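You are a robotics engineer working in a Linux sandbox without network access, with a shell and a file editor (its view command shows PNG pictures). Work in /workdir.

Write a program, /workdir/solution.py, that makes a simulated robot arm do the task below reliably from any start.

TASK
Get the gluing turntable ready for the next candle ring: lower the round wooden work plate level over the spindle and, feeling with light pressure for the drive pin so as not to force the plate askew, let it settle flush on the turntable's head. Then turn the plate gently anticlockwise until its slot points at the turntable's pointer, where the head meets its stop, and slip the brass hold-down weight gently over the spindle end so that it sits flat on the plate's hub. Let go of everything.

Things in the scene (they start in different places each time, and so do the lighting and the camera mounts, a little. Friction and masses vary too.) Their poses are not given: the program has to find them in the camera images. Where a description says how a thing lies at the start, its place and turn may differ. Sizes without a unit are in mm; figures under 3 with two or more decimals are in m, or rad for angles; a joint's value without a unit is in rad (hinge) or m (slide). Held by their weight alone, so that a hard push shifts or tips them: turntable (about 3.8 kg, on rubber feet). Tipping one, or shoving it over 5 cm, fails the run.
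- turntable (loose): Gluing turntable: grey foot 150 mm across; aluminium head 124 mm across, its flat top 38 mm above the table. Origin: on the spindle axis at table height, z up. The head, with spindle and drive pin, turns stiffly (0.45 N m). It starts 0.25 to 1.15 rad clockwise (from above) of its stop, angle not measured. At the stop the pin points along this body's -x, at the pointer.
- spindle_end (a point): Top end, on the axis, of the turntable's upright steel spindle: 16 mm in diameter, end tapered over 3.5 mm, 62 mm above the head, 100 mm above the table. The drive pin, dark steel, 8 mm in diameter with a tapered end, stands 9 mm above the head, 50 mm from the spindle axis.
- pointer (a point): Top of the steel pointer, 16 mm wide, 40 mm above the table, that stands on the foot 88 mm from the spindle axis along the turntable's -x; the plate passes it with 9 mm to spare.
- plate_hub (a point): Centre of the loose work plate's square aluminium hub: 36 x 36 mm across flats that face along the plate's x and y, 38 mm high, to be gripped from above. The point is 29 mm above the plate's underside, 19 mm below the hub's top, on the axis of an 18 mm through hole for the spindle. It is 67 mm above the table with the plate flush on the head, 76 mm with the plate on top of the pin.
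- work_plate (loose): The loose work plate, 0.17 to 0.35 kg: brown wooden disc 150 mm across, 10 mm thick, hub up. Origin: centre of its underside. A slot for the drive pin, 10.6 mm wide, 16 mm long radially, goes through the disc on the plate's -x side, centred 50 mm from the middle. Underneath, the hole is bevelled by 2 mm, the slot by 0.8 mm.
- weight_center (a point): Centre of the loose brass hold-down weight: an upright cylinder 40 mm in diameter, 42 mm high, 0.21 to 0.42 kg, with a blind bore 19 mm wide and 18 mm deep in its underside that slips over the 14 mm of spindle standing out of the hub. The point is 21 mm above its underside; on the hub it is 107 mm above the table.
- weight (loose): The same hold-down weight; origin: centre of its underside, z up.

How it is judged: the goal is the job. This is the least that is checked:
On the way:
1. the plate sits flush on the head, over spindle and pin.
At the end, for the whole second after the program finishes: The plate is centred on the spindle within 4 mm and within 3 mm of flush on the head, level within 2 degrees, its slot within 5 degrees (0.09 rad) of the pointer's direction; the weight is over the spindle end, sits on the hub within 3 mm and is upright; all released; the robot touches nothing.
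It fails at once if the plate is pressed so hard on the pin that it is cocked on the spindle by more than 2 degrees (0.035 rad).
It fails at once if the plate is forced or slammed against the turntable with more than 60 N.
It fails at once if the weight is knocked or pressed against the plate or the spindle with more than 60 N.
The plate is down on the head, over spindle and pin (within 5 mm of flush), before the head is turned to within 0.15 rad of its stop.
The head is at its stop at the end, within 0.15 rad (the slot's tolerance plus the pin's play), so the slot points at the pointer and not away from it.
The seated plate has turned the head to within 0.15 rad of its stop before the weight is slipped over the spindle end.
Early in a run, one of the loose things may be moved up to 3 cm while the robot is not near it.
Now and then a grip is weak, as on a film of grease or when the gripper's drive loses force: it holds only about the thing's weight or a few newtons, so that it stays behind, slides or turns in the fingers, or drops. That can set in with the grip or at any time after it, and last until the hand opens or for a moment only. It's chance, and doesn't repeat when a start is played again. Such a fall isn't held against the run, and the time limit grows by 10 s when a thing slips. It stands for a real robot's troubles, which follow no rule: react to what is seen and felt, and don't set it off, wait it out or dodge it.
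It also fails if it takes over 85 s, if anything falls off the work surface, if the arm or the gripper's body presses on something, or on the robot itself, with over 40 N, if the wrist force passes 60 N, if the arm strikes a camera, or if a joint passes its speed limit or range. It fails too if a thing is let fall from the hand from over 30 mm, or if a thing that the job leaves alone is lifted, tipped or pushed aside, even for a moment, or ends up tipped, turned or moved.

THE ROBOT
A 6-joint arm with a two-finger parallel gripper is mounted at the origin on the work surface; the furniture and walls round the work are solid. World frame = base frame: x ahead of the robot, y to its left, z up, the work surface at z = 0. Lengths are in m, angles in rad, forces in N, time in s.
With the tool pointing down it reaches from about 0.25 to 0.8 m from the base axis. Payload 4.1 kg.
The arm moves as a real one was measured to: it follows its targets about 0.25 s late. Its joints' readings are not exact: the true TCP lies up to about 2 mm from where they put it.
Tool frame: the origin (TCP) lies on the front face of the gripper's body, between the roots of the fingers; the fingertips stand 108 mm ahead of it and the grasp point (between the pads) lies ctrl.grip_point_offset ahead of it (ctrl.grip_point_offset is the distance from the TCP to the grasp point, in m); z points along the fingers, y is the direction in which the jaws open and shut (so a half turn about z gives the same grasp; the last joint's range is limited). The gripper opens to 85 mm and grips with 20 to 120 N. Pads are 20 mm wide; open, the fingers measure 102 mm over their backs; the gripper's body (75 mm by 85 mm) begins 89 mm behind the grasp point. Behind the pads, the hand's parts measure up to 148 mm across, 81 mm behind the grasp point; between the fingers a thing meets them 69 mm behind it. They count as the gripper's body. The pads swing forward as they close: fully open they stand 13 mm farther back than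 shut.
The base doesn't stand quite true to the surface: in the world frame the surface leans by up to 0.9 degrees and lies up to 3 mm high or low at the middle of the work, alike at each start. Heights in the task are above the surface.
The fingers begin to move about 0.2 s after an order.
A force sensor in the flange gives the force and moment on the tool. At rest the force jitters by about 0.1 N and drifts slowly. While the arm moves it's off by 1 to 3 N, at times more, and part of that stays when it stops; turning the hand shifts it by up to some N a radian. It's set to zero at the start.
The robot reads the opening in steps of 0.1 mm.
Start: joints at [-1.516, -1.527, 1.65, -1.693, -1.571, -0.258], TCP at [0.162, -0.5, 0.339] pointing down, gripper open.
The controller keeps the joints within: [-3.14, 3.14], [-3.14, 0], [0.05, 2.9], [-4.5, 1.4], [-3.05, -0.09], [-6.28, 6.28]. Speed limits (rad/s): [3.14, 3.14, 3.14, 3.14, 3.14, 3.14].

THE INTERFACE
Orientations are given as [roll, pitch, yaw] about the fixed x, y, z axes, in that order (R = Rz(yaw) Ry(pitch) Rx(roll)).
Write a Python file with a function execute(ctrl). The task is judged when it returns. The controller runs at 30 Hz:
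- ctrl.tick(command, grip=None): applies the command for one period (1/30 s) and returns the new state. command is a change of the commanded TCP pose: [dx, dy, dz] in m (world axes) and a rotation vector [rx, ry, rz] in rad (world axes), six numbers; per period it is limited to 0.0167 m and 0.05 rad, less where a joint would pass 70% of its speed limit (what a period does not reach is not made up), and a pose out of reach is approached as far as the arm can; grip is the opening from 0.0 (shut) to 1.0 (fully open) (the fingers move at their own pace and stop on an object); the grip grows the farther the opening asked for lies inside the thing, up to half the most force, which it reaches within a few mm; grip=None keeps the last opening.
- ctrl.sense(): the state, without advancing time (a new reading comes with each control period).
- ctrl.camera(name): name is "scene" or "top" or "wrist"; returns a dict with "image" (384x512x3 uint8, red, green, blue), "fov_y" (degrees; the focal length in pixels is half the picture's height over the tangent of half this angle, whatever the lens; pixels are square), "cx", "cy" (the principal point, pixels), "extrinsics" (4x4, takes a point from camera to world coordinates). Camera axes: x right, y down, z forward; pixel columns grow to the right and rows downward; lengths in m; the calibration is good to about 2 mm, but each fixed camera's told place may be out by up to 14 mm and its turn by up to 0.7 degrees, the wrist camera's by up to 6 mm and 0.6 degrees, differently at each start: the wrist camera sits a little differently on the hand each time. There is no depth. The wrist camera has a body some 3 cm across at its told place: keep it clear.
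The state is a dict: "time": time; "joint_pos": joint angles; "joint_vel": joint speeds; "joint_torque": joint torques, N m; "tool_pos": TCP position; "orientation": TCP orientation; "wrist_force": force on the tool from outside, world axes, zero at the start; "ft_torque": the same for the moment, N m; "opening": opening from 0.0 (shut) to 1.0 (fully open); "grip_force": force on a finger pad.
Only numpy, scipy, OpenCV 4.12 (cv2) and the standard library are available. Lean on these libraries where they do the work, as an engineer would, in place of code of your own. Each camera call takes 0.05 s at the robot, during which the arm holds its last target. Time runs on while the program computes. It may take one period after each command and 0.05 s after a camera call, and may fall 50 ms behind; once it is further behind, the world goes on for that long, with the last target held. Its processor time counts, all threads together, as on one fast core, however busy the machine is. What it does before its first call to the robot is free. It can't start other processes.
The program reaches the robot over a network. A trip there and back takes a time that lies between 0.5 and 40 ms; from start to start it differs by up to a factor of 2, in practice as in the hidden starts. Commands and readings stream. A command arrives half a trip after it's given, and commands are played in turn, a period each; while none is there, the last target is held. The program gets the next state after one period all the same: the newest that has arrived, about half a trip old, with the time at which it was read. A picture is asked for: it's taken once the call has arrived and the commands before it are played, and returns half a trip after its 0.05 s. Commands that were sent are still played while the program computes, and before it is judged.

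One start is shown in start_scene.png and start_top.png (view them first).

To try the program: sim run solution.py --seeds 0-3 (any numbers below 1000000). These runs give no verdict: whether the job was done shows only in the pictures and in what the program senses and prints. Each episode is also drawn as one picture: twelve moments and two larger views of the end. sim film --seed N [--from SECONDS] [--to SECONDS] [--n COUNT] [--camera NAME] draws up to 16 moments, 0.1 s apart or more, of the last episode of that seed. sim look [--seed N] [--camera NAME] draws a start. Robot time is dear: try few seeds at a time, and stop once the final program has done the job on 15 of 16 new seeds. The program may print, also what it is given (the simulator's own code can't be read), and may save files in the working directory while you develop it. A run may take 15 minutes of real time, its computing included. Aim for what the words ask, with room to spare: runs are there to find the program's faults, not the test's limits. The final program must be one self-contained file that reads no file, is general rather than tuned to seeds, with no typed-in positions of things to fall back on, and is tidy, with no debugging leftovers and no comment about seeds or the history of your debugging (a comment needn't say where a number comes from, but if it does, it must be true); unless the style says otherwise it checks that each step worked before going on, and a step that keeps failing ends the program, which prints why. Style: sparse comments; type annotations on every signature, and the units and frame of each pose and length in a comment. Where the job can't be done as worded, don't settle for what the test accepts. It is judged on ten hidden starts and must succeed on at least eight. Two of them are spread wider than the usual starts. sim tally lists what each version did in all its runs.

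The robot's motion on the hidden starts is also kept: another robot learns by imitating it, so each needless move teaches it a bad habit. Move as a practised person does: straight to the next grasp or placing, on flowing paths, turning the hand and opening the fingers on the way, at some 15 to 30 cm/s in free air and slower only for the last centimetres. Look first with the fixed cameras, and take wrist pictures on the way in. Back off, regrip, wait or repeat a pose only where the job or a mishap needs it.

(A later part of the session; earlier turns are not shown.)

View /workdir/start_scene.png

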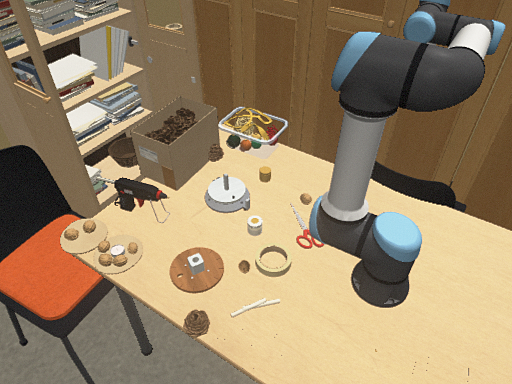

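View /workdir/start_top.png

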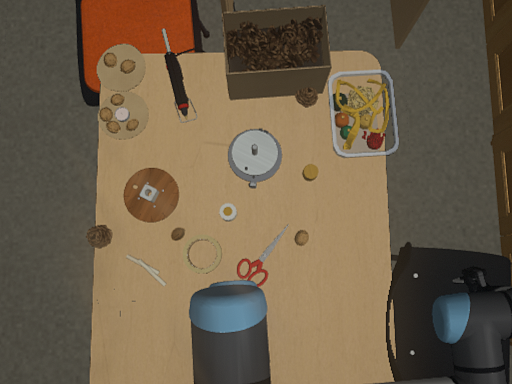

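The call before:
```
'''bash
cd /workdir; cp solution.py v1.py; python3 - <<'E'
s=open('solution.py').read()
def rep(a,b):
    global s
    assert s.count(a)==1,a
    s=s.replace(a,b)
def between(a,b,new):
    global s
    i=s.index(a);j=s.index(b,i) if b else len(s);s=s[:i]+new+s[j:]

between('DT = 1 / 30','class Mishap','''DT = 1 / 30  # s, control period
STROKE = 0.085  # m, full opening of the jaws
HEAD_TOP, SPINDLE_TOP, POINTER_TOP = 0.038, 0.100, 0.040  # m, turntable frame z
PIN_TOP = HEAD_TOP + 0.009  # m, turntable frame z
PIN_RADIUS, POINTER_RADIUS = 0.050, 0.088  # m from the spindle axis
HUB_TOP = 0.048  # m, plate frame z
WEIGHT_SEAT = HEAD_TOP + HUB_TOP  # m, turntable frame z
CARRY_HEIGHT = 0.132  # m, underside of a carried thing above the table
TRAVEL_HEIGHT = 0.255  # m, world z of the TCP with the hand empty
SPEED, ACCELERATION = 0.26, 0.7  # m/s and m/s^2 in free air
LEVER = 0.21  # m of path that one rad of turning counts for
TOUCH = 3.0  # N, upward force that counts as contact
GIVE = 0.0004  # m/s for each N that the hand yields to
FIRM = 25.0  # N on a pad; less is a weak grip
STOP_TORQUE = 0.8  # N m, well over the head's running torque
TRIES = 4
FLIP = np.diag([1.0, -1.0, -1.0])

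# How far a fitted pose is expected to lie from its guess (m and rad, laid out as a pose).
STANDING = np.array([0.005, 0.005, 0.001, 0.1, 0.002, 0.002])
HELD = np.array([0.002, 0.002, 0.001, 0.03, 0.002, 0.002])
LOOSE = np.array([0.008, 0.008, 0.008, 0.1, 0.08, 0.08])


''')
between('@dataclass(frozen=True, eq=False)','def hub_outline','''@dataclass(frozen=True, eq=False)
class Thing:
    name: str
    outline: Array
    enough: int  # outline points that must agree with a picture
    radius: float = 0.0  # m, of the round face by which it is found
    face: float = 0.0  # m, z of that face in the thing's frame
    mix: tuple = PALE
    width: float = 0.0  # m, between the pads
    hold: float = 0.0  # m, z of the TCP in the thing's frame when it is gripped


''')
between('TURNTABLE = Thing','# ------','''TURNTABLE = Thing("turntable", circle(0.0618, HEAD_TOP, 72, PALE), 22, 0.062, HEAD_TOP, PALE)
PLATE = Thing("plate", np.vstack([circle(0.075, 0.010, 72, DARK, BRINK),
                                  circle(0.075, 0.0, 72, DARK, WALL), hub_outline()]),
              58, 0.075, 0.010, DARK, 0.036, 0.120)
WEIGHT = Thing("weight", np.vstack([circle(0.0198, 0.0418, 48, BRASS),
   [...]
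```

View /workdir/m.png

View /workdir/m2.png

```text
1 0.10 slot 0.64 pin 0.50 ptr 0.56  d 0.83	2 0.09 slot 0.52 pin 0.50 ptr 0.49  d 0.61
3 0.08 slot 0.62 pin 0.55 ptr 0.55  d 1.02	4 0.09 slot 0.63 pin 0.55 ptr 0.52  d 0.59
5 0.09 slot 0.69 pin 0.56 ptr 0.47  d 1.08	6 0.09 slot 0.50 pin 0.44 ptr 0.42  d 0.26
7 0.10 slot 0.72 pin 0.61 ptr 0.50  d 0.87	8 0.09 slot 0.56 pin 0.58 ptr 0.55  d 0.34
9 0.09 slot 0.76 pin 0.49 ptr 0.44  d 0.47	10 0.09 slot 0.45 pin 0.38 ptr 0.54  d 0.67
11 0.10 slot 0.71 pin 0.56 ptr 0.51  d 1.02	12 0.12 slot 0.70 pin 0.52 ptr 0.50  d 0.82
13 0.12 slot 0.65 pin 0.49 ptr 0.44  d 1.12	14 0.12 slot 0.62 pin 0.30 ptr 0.57  d 0.57
15 0.11 slot 0.55 pin 0.46 ptr 0.43  d 0.65	16 0.11 slot 0.57 pin 0.48 ptr 0.49  d 0.56
17 0.10 slot 0.59 pin 0.49 ptr 0.51  d 0.93	18 0.09 slot 0.48 pin 0.37 ptr 0.47  d 0.33
19 0.12 slot 0.50 pin 0.43 ptr 0.32  d 0.92	20 0.14 slot 0.59 pin 0.39 ptr 0.02  d -2.40
21 0.14 slot 0.50 pin 0.38 ptr 0.40  d 0.59	22 0.14 slot 0.70 pin 0.43 ptr 0.51  d 0.71
23 0.14 slot 0.72 pin 0.48 ptr 0.49  d 0.59	24 0.14 slot 0.57 pin 0.45 ptr 0.45  d 0.61
25 0.12 slot 0.55 pin 0.40 ptr 0.37  d 1.14	26 0.13 slot 0.63 pin 0.48 ptr 0.48  d 0.40
27 0.14 slot 0.59 pin 0.42 ptr 0.51  d 0.31	28 0.11 slot 0.63 pin 0.63 ptr 0.50  d 1.10
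29 0.15 slot 0.51 pin 0.53 ptr 0.58  d 1.02	30 0.13 slot 0.49 pin 0.45 ptr 0.46  d 0.41
31 0.14 slot 0.74 pin 0.53 ptr 0.44  d 0.51	32 0.15 slot 0.64 pin 0.52 ptr 0.48  d 0.52
33 0.12 slot 0.71 pin 0.48 ptr 0.47  d 0.63	34 0.13 slot 0.47 pin 0.37 ptr 0.37  d 0.71
35 0.14 slot 0.43 pin 0.38 ptr 0.36  d 1.06	36 0.12 slot 0.60 pin 0.46 ptr 0.49  d 0.52
37 0.10 slot 0.70 pin 0.56 ptr 0.51  d 0.82	38 0.09 slot 0.51 pin 0.42 ptr 0.44  d 0.28
39 0.11 slot 0.64 pin 0.51 ptr 0.51  d 0.63	40 0.09 slot 0.58 pin 0.46 ptr 0.43  d 0.56
41 0.09 slot 0.57 pin 0.24 ptr 0.39  d 0.37	42 0.10 slot 0.61 pin 0.36 ptr 0.39  d 1.09
43 0.09 slot 0.69 pin 0.56 ptr 0.48  d 0.58	44 0.10 slot 0.78 pin 0.57 ptr 0.44  d 0.95
45 0.09 slot 0.63 pin 0.51 ptr 0.50  d 0.65	46 0.09 slot 0.67 pin 0.51 ptr 0.43  d 0.29
47 0.10 slot 0.54 pin 0.49 ptr 0.51  d 0.29	48 0.11 slot 0.54 pin 0.49 ptr 0.42  d 0.53
49 0.09 slot 0.50 pin 0.45 ptr 0.41  d 0.52	50 0.09 slot 0.67 pin 0.32 ptr 0.45  d 0.88
51 0.09 slot 0.71 pin 0.50 ptr 0.53  d 0.42	52 0.09 slot 0.58 pin 0.15 ptr 0.35  d 0.77
53 0.09 slot 0.57 pin 0.48 ptr 0.55  d 1.04	54 0.08 slot 0.55 pin 0.41 ptr 0.36  d 1.04
55 0.08 slot 0.75 pin 0.52 ptr 0.46  d 0.71	56 0.08 slot 0.79 pin 0.42 ptr 0.50  d 0.62
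57 0.09 slot 0.75 pin 0.52 ptr 0.51  d 0.78	58 0.09 slot 0.55 pin 0.31 ptr 0.40  d 0.41
59 0.09 slot 0.50 pin 0.45 ptr 0.48  d 0.97	60 0.09 slot 0.54 pin 0.44 ptr 0.44  d 0.35
61 0.09 slot 0.59 pin 0.47 ptr 0.48  d 0.75	62 0.09 slot 0.64 pin 0.62 ptr 0.52  d 0.51
63 0.09 slot 0.52 pin 0.41 ptr 0.45  d 0.93	64 0.09 slot 0.58 pin 0.50 ptr 0.50  d 0.37
65 0.09 slot 0.62 pin 0.54 ptr 0.54  d 0.28	66 0.10 slot 0.62 pin 0.54 ptr 0.47  d 0.71
67 0.09 slot 0.70 pin 0.51 ptr 0.48  d 0.57	68 0.10 slot 0.48 pin 0.38 ptr 0.41  d 0.26
69 0.09 slot 0.48 pin 0.39 ptr 0.46  d 0.69	70 0.10 slot 0.62 pin 0.06 ptr 0.30  d 0.47
```

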